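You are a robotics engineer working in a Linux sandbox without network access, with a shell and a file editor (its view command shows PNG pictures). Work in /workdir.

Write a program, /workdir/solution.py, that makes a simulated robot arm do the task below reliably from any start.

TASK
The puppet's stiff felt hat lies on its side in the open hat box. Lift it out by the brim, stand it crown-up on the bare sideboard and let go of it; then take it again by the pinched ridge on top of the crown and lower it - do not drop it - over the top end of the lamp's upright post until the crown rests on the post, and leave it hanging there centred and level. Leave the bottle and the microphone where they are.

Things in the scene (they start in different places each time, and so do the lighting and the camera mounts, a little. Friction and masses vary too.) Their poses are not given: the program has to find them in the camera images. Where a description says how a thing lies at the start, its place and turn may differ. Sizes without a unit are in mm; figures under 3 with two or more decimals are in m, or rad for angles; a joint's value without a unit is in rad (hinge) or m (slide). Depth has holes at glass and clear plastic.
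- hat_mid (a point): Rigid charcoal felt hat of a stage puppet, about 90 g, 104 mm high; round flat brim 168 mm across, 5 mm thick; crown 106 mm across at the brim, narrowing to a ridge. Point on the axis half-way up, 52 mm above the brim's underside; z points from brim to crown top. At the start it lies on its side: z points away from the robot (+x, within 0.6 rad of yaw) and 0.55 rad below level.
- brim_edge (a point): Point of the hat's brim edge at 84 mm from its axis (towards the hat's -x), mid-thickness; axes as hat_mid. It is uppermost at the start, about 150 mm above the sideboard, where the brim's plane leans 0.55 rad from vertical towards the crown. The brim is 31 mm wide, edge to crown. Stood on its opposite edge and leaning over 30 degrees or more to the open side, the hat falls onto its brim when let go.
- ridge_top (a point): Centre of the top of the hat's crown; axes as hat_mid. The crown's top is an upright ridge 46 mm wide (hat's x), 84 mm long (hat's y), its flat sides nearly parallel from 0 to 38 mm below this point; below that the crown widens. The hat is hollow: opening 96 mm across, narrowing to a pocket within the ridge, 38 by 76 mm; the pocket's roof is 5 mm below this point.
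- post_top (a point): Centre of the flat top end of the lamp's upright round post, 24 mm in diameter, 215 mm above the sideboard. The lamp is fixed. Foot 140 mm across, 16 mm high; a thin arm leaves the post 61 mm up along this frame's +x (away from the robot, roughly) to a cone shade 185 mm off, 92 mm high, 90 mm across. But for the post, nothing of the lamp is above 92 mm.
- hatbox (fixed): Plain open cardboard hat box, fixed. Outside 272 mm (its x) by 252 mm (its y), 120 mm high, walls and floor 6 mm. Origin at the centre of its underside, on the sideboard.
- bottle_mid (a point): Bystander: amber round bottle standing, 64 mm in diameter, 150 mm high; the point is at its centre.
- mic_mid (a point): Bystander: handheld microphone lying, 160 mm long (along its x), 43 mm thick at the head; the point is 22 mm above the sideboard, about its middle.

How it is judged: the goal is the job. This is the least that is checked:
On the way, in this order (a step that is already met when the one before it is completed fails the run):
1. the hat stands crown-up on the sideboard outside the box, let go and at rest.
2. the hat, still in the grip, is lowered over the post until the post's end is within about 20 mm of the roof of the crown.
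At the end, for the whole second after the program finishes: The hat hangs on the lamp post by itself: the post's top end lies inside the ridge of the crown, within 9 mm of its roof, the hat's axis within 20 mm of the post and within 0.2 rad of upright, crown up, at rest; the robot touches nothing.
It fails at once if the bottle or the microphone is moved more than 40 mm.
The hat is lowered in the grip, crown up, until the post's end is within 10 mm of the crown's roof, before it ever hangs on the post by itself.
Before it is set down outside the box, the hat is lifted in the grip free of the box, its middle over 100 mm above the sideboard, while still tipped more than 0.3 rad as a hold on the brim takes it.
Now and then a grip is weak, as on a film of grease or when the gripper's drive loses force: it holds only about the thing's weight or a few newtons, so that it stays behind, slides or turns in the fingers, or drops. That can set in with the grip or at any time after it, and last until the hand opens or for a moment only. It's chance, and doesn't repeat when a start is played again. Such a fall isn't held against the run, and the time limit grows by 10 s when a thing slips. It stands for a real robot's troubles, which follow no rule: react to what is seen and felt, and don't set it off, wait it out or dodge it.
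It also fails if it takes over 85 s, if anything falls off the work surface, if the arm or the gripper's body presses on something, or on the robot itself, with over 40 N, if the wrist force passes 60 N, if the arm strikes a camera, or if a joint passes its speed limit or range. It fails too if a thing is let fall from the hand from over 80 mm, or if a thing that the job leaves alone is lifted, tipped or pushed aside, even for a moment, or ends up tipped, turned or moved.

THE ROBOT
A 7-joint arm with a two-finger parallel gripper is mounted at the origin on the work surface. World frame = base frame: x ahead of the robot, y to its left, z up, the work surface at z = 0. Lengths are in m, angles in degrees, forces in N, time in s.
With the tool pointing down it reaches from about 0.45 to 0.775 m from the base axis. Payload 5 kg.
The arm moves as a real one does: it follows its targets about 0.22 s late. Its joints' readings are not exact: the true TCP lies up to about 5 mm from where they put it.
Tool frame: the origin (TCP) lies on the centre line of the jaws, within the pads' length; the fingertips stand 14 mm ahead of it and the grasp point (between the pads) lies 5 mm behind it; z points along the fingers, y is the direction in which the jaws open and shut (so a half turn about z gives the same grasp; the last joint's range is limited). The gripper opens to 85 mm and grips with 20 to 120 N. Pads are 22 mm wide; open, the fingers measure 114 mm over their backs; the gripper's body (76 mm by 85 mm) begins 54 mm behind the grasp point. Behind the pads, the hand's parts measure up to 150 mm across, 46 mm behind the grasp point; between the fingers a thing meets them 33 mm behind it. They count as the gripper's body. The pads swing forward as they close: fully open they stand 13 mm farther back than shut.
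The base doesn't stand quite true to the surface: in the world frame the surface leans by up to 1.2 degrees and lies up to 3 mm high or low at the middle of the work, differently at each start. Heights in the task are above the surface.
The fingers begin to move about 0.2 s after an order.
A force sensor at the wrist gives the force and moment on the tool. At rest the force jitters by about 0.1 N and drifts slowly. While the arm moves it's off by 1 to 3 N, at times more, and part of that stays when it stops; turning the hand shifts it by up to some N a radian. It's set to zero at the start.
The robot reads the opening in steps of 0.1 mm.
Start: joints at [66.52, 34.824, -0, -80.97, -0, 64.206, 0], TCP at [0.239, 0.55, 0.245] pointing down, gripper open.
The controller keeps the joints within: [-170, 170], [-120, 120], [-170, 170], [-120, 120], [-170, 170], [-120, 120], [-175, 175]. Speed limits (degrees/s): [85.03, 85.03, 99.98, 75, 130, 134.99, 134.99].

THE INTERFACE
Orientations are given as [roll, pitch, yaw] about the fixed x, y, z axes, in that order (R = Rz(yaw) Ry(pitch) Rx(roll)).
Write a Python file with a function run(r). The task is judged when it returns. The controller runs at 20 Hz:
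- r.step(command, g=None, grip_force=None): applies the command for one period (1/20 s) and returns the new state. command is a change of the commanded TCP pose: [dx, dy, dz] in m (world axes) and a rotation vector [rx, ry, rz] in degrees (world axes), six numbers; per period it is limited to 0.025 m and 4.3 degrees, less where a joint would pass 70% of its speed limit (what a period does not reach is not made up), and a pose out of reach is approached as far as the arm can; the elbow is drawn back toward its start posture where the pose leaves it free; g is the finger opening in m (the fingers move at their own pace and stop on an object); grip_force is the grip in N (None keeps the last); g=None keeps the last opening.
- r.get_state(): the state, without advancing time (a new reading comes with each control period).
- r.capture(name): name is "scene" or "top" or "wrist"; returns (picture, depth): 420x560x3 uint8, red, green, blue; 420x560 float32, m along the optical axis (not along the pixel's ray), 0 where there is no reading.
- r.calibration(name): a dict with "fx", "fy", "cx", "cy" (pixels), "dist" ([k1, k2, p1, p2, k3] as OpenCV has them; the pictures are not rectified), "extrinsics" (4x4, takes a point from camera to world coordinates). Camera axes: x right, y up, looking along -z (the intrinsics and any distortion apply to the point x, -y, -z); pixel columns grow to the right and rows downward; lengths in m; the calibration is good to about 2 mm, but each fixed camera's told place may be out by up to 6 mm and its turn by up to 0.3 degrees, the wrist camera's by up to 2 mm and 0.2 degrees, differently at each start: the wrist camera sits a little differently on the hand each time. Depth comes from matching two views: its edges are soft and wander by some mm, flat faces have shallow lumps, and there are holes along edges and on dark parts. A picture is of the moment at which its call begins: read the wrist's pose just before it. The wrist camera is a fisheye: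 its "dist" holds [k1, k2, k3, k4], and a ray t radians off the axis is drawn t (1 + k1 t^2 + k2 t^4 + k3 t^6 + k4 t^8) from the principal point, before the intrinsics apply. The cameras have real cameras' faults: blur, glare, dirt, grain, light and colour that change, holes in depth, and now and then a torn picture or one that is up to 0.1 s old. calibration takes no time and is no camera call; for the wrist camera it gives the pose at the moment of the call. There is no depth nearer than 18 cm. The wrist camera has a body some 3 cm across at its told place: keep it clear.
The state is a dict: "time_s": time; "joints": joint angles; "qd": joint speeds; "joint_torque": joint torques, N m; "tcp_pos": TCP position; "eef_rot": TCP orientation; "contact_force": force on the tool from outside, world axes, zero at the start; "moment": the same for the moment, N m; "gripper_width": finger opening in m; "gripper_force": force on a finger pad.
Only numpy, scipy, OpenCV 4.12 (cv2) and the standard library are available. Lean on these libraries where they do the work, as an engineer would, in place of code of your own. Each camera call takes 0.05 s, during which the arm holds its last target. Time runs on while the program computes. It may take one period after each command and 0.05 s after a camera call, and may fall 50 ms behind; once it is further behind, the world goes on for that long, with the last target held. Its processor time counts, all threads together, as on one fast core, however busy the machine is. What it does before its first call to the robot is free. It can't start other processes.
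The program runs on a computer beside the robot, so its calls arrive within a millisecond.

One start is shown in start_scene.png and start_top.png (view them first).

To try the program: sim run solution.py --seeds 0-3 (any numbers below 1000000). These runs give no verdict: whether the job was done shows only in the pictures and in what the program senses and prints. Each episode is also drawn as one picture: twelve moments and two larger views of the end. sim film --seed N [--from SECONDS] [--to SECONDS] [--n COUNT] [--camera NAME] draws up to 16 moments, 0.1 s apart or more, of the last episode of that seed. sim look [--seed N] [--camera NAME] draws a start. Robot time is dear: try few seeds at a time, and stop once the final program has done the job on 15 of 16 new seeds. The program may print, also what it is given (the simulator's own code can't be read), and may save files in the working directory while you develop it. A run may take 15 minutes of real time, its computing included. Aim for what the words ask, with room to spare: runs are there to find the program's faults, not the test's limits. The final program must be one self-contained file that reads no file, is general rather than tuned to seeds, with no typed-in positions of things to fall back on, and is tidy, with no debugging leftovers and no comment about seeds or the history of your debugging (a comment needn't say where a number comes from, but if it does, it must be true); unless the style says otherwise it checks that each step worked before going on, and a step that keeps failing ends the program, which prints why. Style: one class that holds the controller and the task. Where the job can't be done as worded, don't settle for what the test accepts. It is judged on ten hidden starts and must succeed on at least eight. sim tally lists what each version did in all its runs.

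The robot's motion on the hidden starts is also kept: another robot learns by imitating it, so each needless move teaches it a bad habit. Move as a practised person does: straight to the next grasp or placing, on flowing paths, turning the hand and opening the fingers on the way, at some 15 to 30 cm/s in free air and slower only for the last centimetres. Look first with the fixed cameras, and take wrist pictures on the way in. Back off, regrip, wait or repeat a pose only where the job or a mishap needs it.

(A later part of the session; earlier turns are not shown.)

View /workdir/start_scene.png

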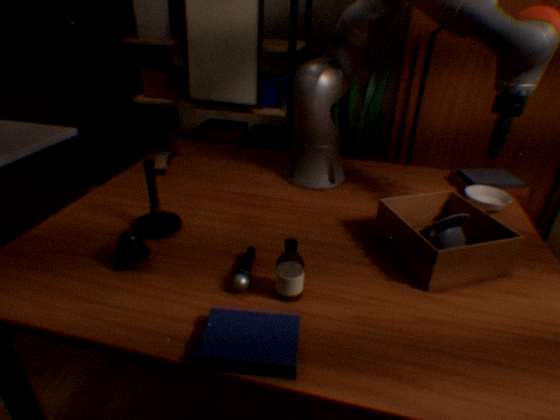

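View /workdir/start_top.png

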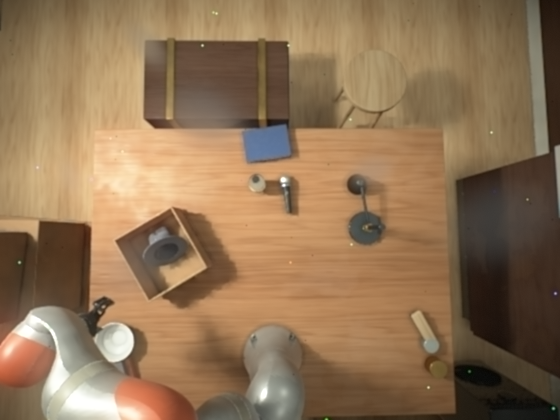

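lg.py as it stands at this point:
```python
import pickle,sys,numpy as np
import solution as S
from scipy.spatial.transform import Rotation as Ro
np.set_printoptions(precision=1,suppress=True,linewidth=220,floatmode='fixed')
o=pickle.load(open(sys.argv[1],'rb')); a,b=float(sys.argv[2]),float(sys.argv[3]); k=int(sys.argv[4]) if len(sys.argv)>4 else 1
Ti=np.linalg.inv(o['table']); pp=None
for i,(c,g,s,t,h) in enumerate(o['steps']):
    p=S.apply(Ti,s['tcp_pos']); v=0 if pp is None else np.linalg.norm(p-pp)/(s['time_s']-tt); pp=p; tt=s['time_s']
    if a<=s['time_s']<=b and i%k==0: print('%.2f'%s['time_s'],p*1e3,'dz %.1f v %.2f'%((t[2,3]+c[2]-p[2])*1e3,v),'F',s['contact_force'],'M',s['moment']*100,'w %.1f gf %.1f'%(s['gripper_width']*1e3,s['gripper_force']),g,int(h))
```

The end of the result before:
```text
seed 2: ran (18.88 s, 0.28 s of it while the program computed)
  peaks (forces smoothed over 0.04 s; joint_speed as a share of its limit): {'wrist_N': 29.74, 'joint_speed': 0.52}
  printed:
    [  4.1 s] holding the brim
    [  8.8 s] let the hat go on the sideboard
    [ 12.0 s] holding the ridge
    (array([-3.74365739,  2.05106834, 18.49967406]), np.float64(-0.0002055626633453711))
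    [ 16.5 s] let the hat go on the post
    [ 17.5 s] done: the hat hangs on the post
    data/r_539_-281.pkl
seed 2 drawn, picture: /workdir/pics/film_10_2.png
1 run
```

```bash
cd /workdir; export OMP_NUM_THREADS=1 OPENBLAS_NUM_THREADS=1; f=data/r_539_-281.pkl; python3 lg.py $f 7.8 15.6 3; python3 lg.py $f 15.6 17; python3 trk.py $f; sim film --seed 2 --from 8.1 --to 10.4 --n 16
```

View /workdir/pics/film_10_2.png

View /workdir/m.png

```text
7.83 [453.0 -22.4 114.0] dz -10.8 v 0.07 F [-0.4 -0.9 -1.3] M [111.0   0.7   0.3] w 4.1 gf 24.6 None 1
7.98 [452.9 -22.5 106.2] dz -7.4 v 0.04 F [-0.3 -0.1 -0.6] M [110.0   0.9   0.7] w 4.1 gf 24.6 None 1
8.13 [452.9 -22.5 100.7] dz -6.5 v 0.03 F [-0.4 -0.0 -0.4] M [108.2  -0.1  -0.5] w 4.1 gf 24.6 None 1
8.28 [452.9 -22.5  96.1] dz 2.5 v 0.03 F [-0.4  1.0  2.8] M [34.6  0.2  0.0] w 4.1 gf 25.7 None 1
8.43 [452.9 -22.6  96.3] dz 2.3 v 0.02 F [ 0.1 -0.9  1.0] M [45.4  1.0  0.6] w 4.1 gf 24.5 0.085 0
8.58 [452.9 -22.5  97.9] dz 0.7 v 0.01 F [-0.3 -0.3 -0.3] M [90.9  0.9 -0.2] w 17.4 gf 0.2 0.085 0
8.73 [452.9 -22.5  98.4] dz 0.2 v 0.00 F [-0.2 -0.4 -0.5] M [90.6  0.8  0.0] w 39.8 gf 0.2 0.085 0
8.88 [452.9 -22.5  98.6] dz 2.2 v 0.00 F [-0.1 -0.6 -0.5] M [90.1  0.4  0.1] w 62.1 gf 0.1 0.085 0
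9.03 [452.9 -20.0 100.7] dz 12.0 v 0.04 F [-0.6 -1.0 -1.3] M [90.3  0.1  0.3] w 82.5 gf 0.1 0.085 0
9.18 [452.9  -9.8 109.7] dz 26.3 v 0.12 F [ 0.2 -0.4 -1.9] M [87.8  0.2 -0.3] w 84.9 gf 0.0 0.085 0
9.33 [453.0   5.5 127.7] dz 29.5 v 0.17 F [ 0.4  1.4 -0.6] M [87.5  0.3  1.0] w 84.9 gf 0.0 0.085 0
9.48 [452.7  12.8 147.8] dz 24.8 v 0.13 F [-0.5  1.8 -0.2] M [77.9 -1.3 -0.1] w 84.9 gf 0.0 0.085 0
9.63 [452.1   8.4 164.4] dz 18.3 v 0.11 F [-0.0 -0.4  0.5] M [60.7 -1.9  0.4] w 84.9 gf 0.0 0.085 0
9.78 [451.6  -1.9 176.5] dz 13.5 v 0.10 F [-0.7 -0.6  0.5] M [47.6 -1.1 -0.2] w 84.9 gf 0.0 0.085 0
9.93 [451.3 -14.2 185.3] dz 9.9 v 0.10 F [-0.4 -1.0  0.3] M [34.7 -1.5 -0.3] w 84.9 gf 0.0 0.085 0
10.08 [451.0 -26.8 191.6] dz 5.2 v 0.09 F [-0.3 -0.5  0.5] M [24.9 -0.6  0.2] w 84.9 gf 0.0 0.085 0
10.28 [450.9 -41.4 195.0] dz -5.7 v 0.06 F [-0.2 -0.1  0.6] M [14.2 -1.1 -0.1] w 84.9 gf 0.0 0.085 0
10.48 [451.0 -53.7 188.7] dz -22.8 v 0.08 F [-0.7 -0.4  1.0] M [ 2.9 -0.3 -0.9] w 84.9 gf 0.0 0.085 0
10.63 [452.1 -62.5 172.4] dz -32.0 v 0.14 F [-0.1 -0.7 -0.4] M [-2.8  0.6 -0.6] w 84.9 gf 0.0 0.085 0
10.78 [453.3 -70.0 149.7] dz -31.0 v 0.16 F [-0.4 -0.9 -0.0] M [-4.4 -0.1 -0.6] w 84.9 gf 0.0 0.085 0
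10.93 [453.9 -74.6 127.8] dz -22.1 v 0.14 F [-0.3 -0.8 -0.5] M [-4.9  1.5  0.1] w 84.9 gf 0.0 0.085 0
11.08 [454.1 -76.7 111.9] dz -16.6 v 0.09 F [-0.3 -0.6  0.2] M [-5.0  1.1 -0.2] w 84.9 gf 0.0 0.085 0
11.23 [454.2 -77.5  99.9] dz -14.1 v 0.08 F [-0.5 -0.4  0.1] M [-4.1  1.5 -0.6] w 84.9 gf 0.0 0.085 0
11.38 [454.2 -77.7  90.2] dz -6.5 v 0.06 F [-0.4 -0.9 -0.8] M [-3.7  1.3 -0.3] w 84.9 gf 0.0 None 0
11.53 [454.1 -77.7  85.5] dz -1.8 v 0.02 F [-0.2 -0.4 -0.5] M [-3.9  2.0 -0.4] w 84.9 gf 0.0 None 0
11.68 [454.2 -77.8  84.2] dz -0.5 v 0.01 F [-0.3 -0.5 -0.4] M [-3.5  1.3 -1.0] w 79.5 gf 0.0 None 0
11.83 [454.2 -77.8  83.9] dz 1.3 v 0.00 F [-0.0 -0.5 -0.1] M [-4.2  1.6 -0.2] w 58.6 gf 0.0 None 0
11.98 [454.2 -77.8  84.8] dz 2.4 v 0.01 F [-0.2 -0.3 -0.7] M [-4.0  0.7 -0.0] w 46.3 gf 25.7 None 0
12.13 [454.1 -77.8  86.7] dz 8.4 v 0.02 F [-0.0 -0.2 -1.8] M [-3.3  1.4 -0.5] w 46.3 gf 25.7 None 1
12.28 [454.1 -77.8  93.4] dz 25.0 v 0.07 F [-0.2 -0.6 -1.8] M [-4.1  1.8 -0.3] w 46.3 gf 25.7 None 1
12.43 [454.3 -77.9 111.9] dz 44.6 v 0.15 F [-0.4 -0.2 -2.3] M [-3.9  1.8 -0.8] w 46.3 gf 25.7 None 1
12.58 [455.0 -78.5 143.7] dz 54.5 v 0.24 F [-0.2 -0.9 -2.3] M [-3.9  1.4 -0.5] w 46.3 gf 25.7 None 1
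12.73 [455.9 -79.7 182.6] dz 57.3 v 0.27 F [ 0.7 -0.4 -0.9] M [-3.4  1.9  0.1] w 46.3 gf 25.7 None 1
12.93 [457.3 -82.4 236.5] dz 44.3 v 0.27 F [-0.0 -0.5  1.6] M [-4.2 -1.2 -0.5] w 46.3 gf 25.7 None 1
13.13 [458.9 -87.5 279.0] dz 33.2 v 0.21 F [ 0.0 -0.3  1.1] M [-5.3 -0.6 -0.4] w 46.3 gf 25.7 None 1
13.33 [463.2 -99.0 310.2] dz 21.7 v 0.17 F [ 0.1 -0.8 -0.1] M [-7.9 -0.8 -0.7] w 46.3 gf 25.7 None 1
13.53 [ 472.2 -119.9  329.7] dz 9.6 v 0.16 F [ 0.3 -0.8 -0.1] M [-12.0  -3.0  -0.2] w 46.3 gf 25.7 None 1
13.73 [ 484.4 -147.8  337.8] dz 1.8 v 0.17 F [ 0.3 -1.7 -0.8] M [-13.5  -2.9  -0.3] w 46.3 gf 25.7 None 1
13.93 [ 496.5 -176.7  339.6] dz 0.2 v 0.16 F [ 0.7 -1.4 -0.9] M [-13.7  -3.2  -0.7] w 46.3 gf 25.7 None 1
14.08 [ 504.9 -197.5  340.0] dz 0.1 v 0.16 F [-0.0  0.2 -1.0] M [-2.1  3.0  0.1] w 46.3 gf 25.7 None 1
14.23 [ 515.3 -222.4  340.3] dz -1.2 v 0.19 F [-0.7  0.1 -1.2] M [-3.4  2.0  0.3] w 46.3 gf 25.7 None 1
14.38 [ 526.3 -249.0  339.0] dz -15.3 v 0.19 F [ 0.3 -0.8 -0.6] M [-8.0 -0.7 -0.4] w 46.3 gf 25.7 None 1
14.53 [ 534.2 -269.3  328.0] dz -26.4 v 0.15 F [-0.4 -1.9 -1.1] M [-13.8  -2.5  -1.6] w 46.3 gf 25.7 None 1
14.68 [ 537.0 -276.6  309.1] dz -28.4 v 0.14 F [-0.0 -0.8 -0.6] M [-7.4 -0.7 -1.1] w 46.3 gf 25.7 None 1
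14.83 [ 537.8 -278.6  288.6] dz -28.7 v 0.14 F [-0.6 -0.3 -0.8] M [-6.4  0.6 -0.8] w 46.3 gf 25.7 None 1
14.98 [ 538.0 -279.1  268.3] dz -22.8 v 0.13 F [-1.1 -0.5 -1.2] M [-5.6  0.7 -0.7] w 46.3 gf 25.7 None 1
15.13 [ 537.9 -279.1  252.0] dz -16.9 v 0.10 F [-0.4 -0.2 -0.8] M [-5.3  0.1 -0.8] w 46.3 gf 25.7 None 1
15.28 [ 537.9 -279.2  239.7] dz -15.1 v 0.08 F [-0.5  0.0 -0.6] M [-5.5  1.1 -0.6] w 46.3 gf 25.7 None 1
15.43 [ 537.9 -279.2  228.8] dz -14.6 v 0.07 F [-0.3 -0.3 -0.6] M [-5.3  1.5  0.3] w 46.3 gf 25.7 None 1
15.58 [ 537.9 -279.2  218.3] dz -12.8 v 0.07 F [-0.4 -0.2 -0.9] M [-5.5  1.5 -0.8] w 46.3 gf 25.7 None 1
15.63 [ 537.9 -279.1  214.9] dz -10.6 v 0.07 F [-0.4 -0.2 -1.2] M [-5.1  0.2 -0.4] w 46.3 gf 25.7 None 1
15.68 [ 537.8 -279.1  211.9] dz -8.2 v 0.06 F [ 0.1 -0.1 -1.1] M [-5.3  1.1  0.2] w 46.3 gf 25.7 None 1
15.73 [ 537.8 -279.1  209.4] dz -6.3 v 0.05 F [-0.1 -0.3 -1.0] M [-4.5  1.1 -0.6] w 46.3 gf 25.7 None 1
15.78 [ 537.8 -279.1  207.5] dz -4.9 v 0.04 F [-0.4 -0.0 -1.0] M [-5.5  0.4 -0.7] w 46.3 gf 25.7 None 1
15.83 [ 537.8 -279.1  206.0] dz -4.0 v 0.03 F [-0.4  0.0 -1.0] M [-5.4  0.8 -0.6] w 46.3 gf 25.7 None 1
15.88 [ 537.8 -279.1  204.8] dz -3.5 v 0.02 F [-0.2  0.1 -0.9] M [-5.4  0.2 -0.5] w 46.3 gf 25.7 None 1
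15.93 [ 537.8 -279.1  203.8] dz -3.1 v 0.02 F [-0.2  0.1 -0.7] M [-5.6  0.8 -1.0] w 46.3 gf 25.7 None 1
15.98 [ 537.8 -279.1  203.0] dz -2.9 v 0.02 F [-0.2 -0.3 -0.8] M [-5.7  1.3  0.0] w 46.3 gf 25.7 None 1
16.03 [ 537.8 -279.1  202.2] dz -2.7 v 0.01 F [-0.4 -0.4 -0.5] M [-6.0  0.9 -0.8] w 46.3 gf 25.7 None 1
16.08 [ 537.8 -279.1  201.5] dz -2.6 v 0.01 F [-0.5 -0.1 -0.6] M [-5.5  0.6 -1.0] w 46.3 gf 25.7 None 1
16.13 [ 537.9 -279.2  201.1] dz -2.8 v 0.01 F [-4.2  1.5 17.7] M [38.1 67.2  3.5] w 46.3 gf 28.0 None 1
16.18 [ 538.0 -279.2  200.9] dz 1.2 v 0.00 F [-7.4  2.9 29.9] M [ 76.1 127.1   7.3] w 46.3 gf 29.5 None 1
16.23 [ 538.0 -279.2  200.9] dz 1.3 v 0.00 F [-7.6  3.0 29.6] M [ 80.8 135.1   8.0] w 46.3 gf 29.4 0.085 0
16.28 [ 538.0 -279.2  201.1] dz 1.1 v 0.00 F [-4.5  1.8 16.6] M [44.6 82.2  4.6] w 46.3 gf 27.8 0.085 0
16.33 [ 538.0 -279.2  201.3] dz 0.8 v 0.00 F [-2.1  0.8  7.0] M [15.3 35.7  2.0] w 46.3 gf 26.7 0.085 0
16.38 [ 537.9 -279.2  201.4] dz 0.7 v 0.00 F [-0.7 -0.1  1.1] M [-2.6  6.3 -0.2] w 46.3 gf 25.9 0.085 0
16.43 [ 537.9 -279.1  201.6] dz 0.6 v 0.00 F [-0.2 -0.3  0.1] M [-4.5  1.7  0.1] w 52.3 gf 0.0 0.085 0
16.48 [ 537.9 -279.1  201.7] dz 0.4 v 0.00 F [-0.2 -0.3  0.3] M [-4.8  0.8 -0.3] w 59.5 gf 0.0 0.085 0
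16.53 [ 537.9 -279.1  201.9] dz 1.1 v 0.00 F [-0.1 -0.3  0.1] M [-4.5  1.1 -0.2] w 66.7 gf 0.0 None 0
16.58 [ 537.8 -279.1  202.0] dz 3.4 v 0.00 F [-0.1 -0.2 -0.1] M [-5.1  0.7 -0.5] w 73.6 gf 0.0 None 0
16.63 [ 537.8 -279.1  202.4] dz 7.2 v 0.01 F [-0.4 -0.1 -0.4] M [-4.2  1.1  0.2] w 80.2 gf 0.0 None 0
16.68 [ 537.8 -279.1  203.3] dz 12.1 v 0.02 F [-0.5 -0.4 -1.0] M [-4.8  1.3 -0.2] w 84.7 gf 0.0 None 0
16.73 [ 537.8 -279.1  205.2] dz 17.7 v 0.04 F [-0.5 -0.7 -0.9] M [-4.0  1.3 -0.7] w 84.9 gf 0.0 None 0
16.78 [ 537.8 -279.1  208.2] dz 23.8 v 0.06 F [-0.8 -0.7 -1.4] M [-4.6  1.1 -0.5] w 84.9 gf 0.0 None 0
16.83 [ 537.8 -279.1  212.6] dz 29.7 v 0.09 F [-0.3 -0.3 -1.0] M [-4.3  1.4 -0.6] w 84.9 gf 0.0 None 0
16.88 [ 537.8 -279.1  218.4] dz 33.3 v 0.12 F [-0.5 -0.7 -0.7] M [-4.5  0.8 -0.9] w 84.9 gf 0.0 None 0
16.93 [ 537.9 -279.1  225.6] dz 34.7 v 0.14 F [-0.5 -0.9 -0.4] M [-4.4  1.4  0.1] w 84.9 gf 0.0 None 0
16.98 [ 538.0 -279.2  233.5] dz 34.2 v 0.16 F [-0.2 -0.5 -1.2] M [-3.9  1.1  0.4] w 84.9 gf 0.0 None 0
survey hat [459.5 296.5  77.9] [ 49.1 -11.6 -27.1] post [ 534.0 -274.3  215.0]
2.13 free ok  [465.7 291.5  78.2] [ 47.8 -10.9 -29.6] yaw 169.0 ev 352 17 floor -2.6 20ms
2.33 free ok  [465.8 291.5  78.5] [ 47.6 -10.9 -29.9] yaw 168.9 ev 272 16 floor -2.9 17ms
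6.23 held ok  [ 0.5 -2.7 73.8] [-1.1 57.3  2.0] yaw -107.4 ev 145 10 floor 1.2 16ms
6.68 held ok  [ 0.5 -2.6 73.9] [-1.3 57.2  2.0] yaw -104.2 ev 143 12 floor 0.7 16ms
10.08 free ok  [455.1 -76.3  -0.2] [-0.8 -1.0 57.3] yaw -91.1 ev 403 3 floor 0.5 17ms
10.28 free ok  [455.4 -76.8  -0.3] [-0.7 -0.6 57.3] yaw -92.5 ev 296 2 floor 0.4 20ms
12.83 held ok  [ 0.3  2.4 84.2] [  0.4  -1.1 -57.3] yaw 89.7 ev 129 1 floor 0.2 | d 208  19ms
13.03 held ok  [ 0.2  3.1 84.1] [  0.4  -1.0 -57.3] yaw 91.9 ev 128 1 floor 0.5 | d 205 post [ 538.8 -280.8  215.5] 27 0 1 24ms
13.23 held ok  [ 0.1  3.4 84.2] [  0.4  -1.0 -57.3] yaw 91.0 ev 131 1 floor 0.7 | d 197 post [ 538.8 -280.9  215.7] 61 0 1 28ms
13.43 held ok  [ 0.3  2.9 84.2] [  0.3  -1.1 -57.3] yaw 89.4 ev 130 2 floor 0.8 | d 188 post [ 538.6 -280.7  215.5] 90 0 1 28ms
13.63 held ok  [ 0.3  2.8 84.2] [  0.4  -1.0 -57.3] yaw 90.7 ev 130 1 floor 0.9 | d 160 post [ 538.4 -281.0  216.7] 84 3 1 29ms
13.83 held ok  [ 0.2  3.3 84.2] [  0.4  -1.1 -57.3] yaw 90.6 ev 129 3 floor 0.9 | d 129 post [ 538.5 -280.9  216.6] 57 2 1 27ms
17.33 free ok  [ 538.4 -282.2  116.9] [-0.3  0.4 57.3] yaw -89.8 ev 263 3 floor 1.0 23ms
17.53 free ok  [ 538.6 -282.4  116.9] [-0.4  0.4 57.3] yaw -88.7 ev 275 2 floor 0.9 23ms
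picture: /workdir/pics/part_0_2.png
```

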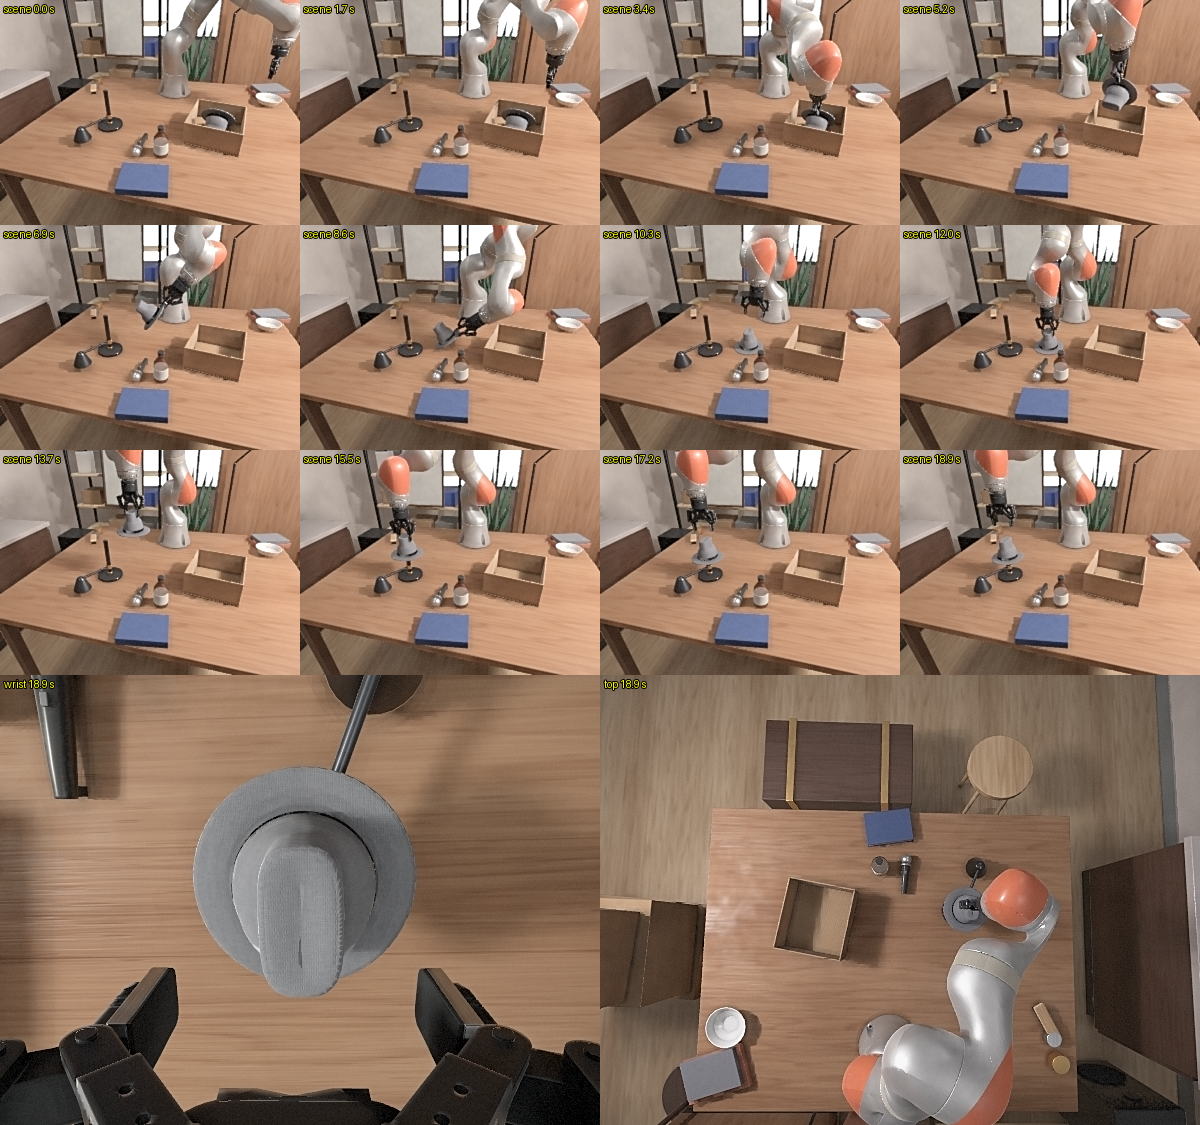

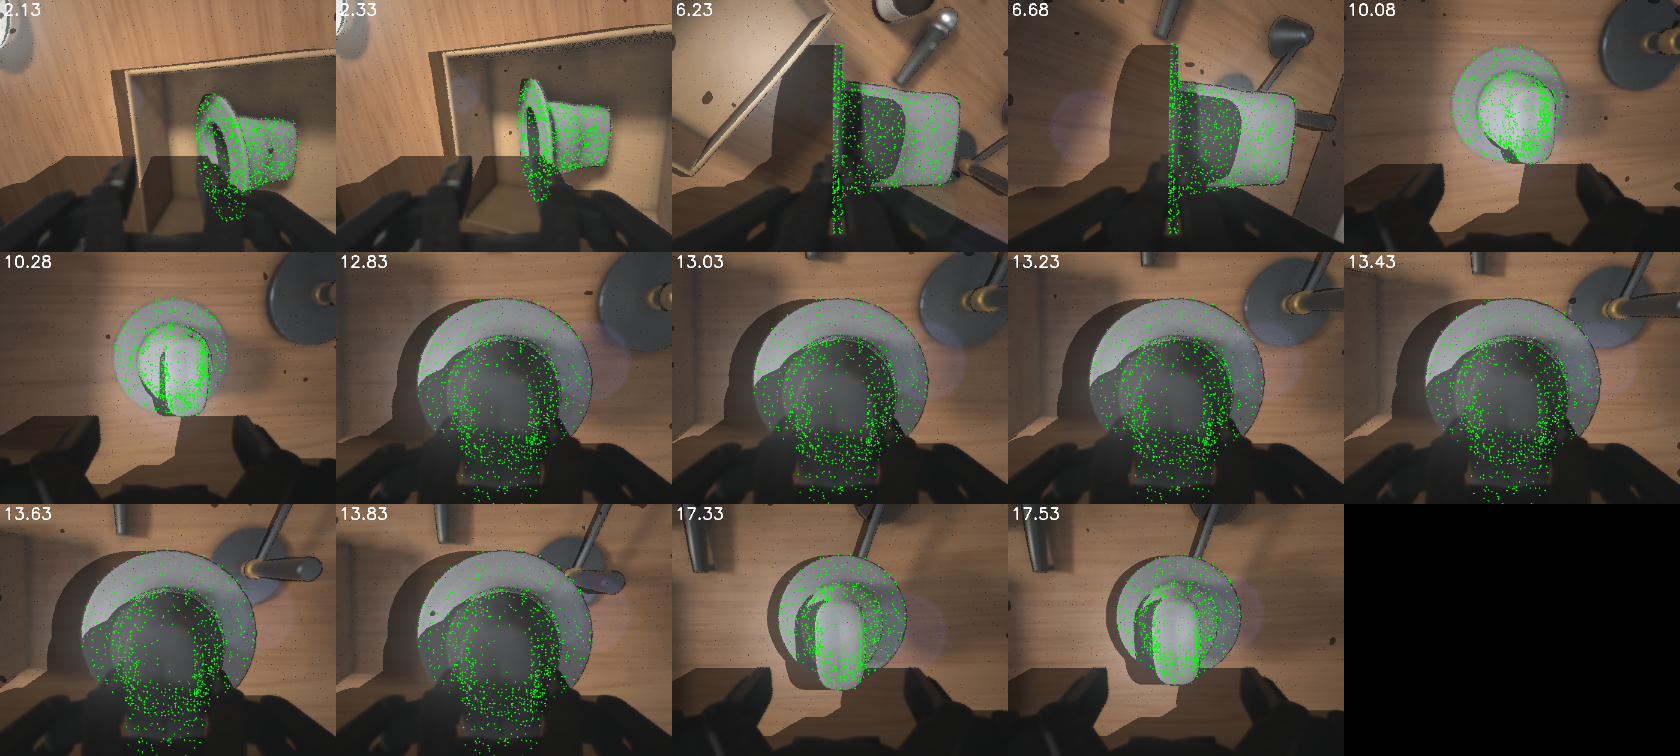

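View /workdir/pics/part_0_2.png

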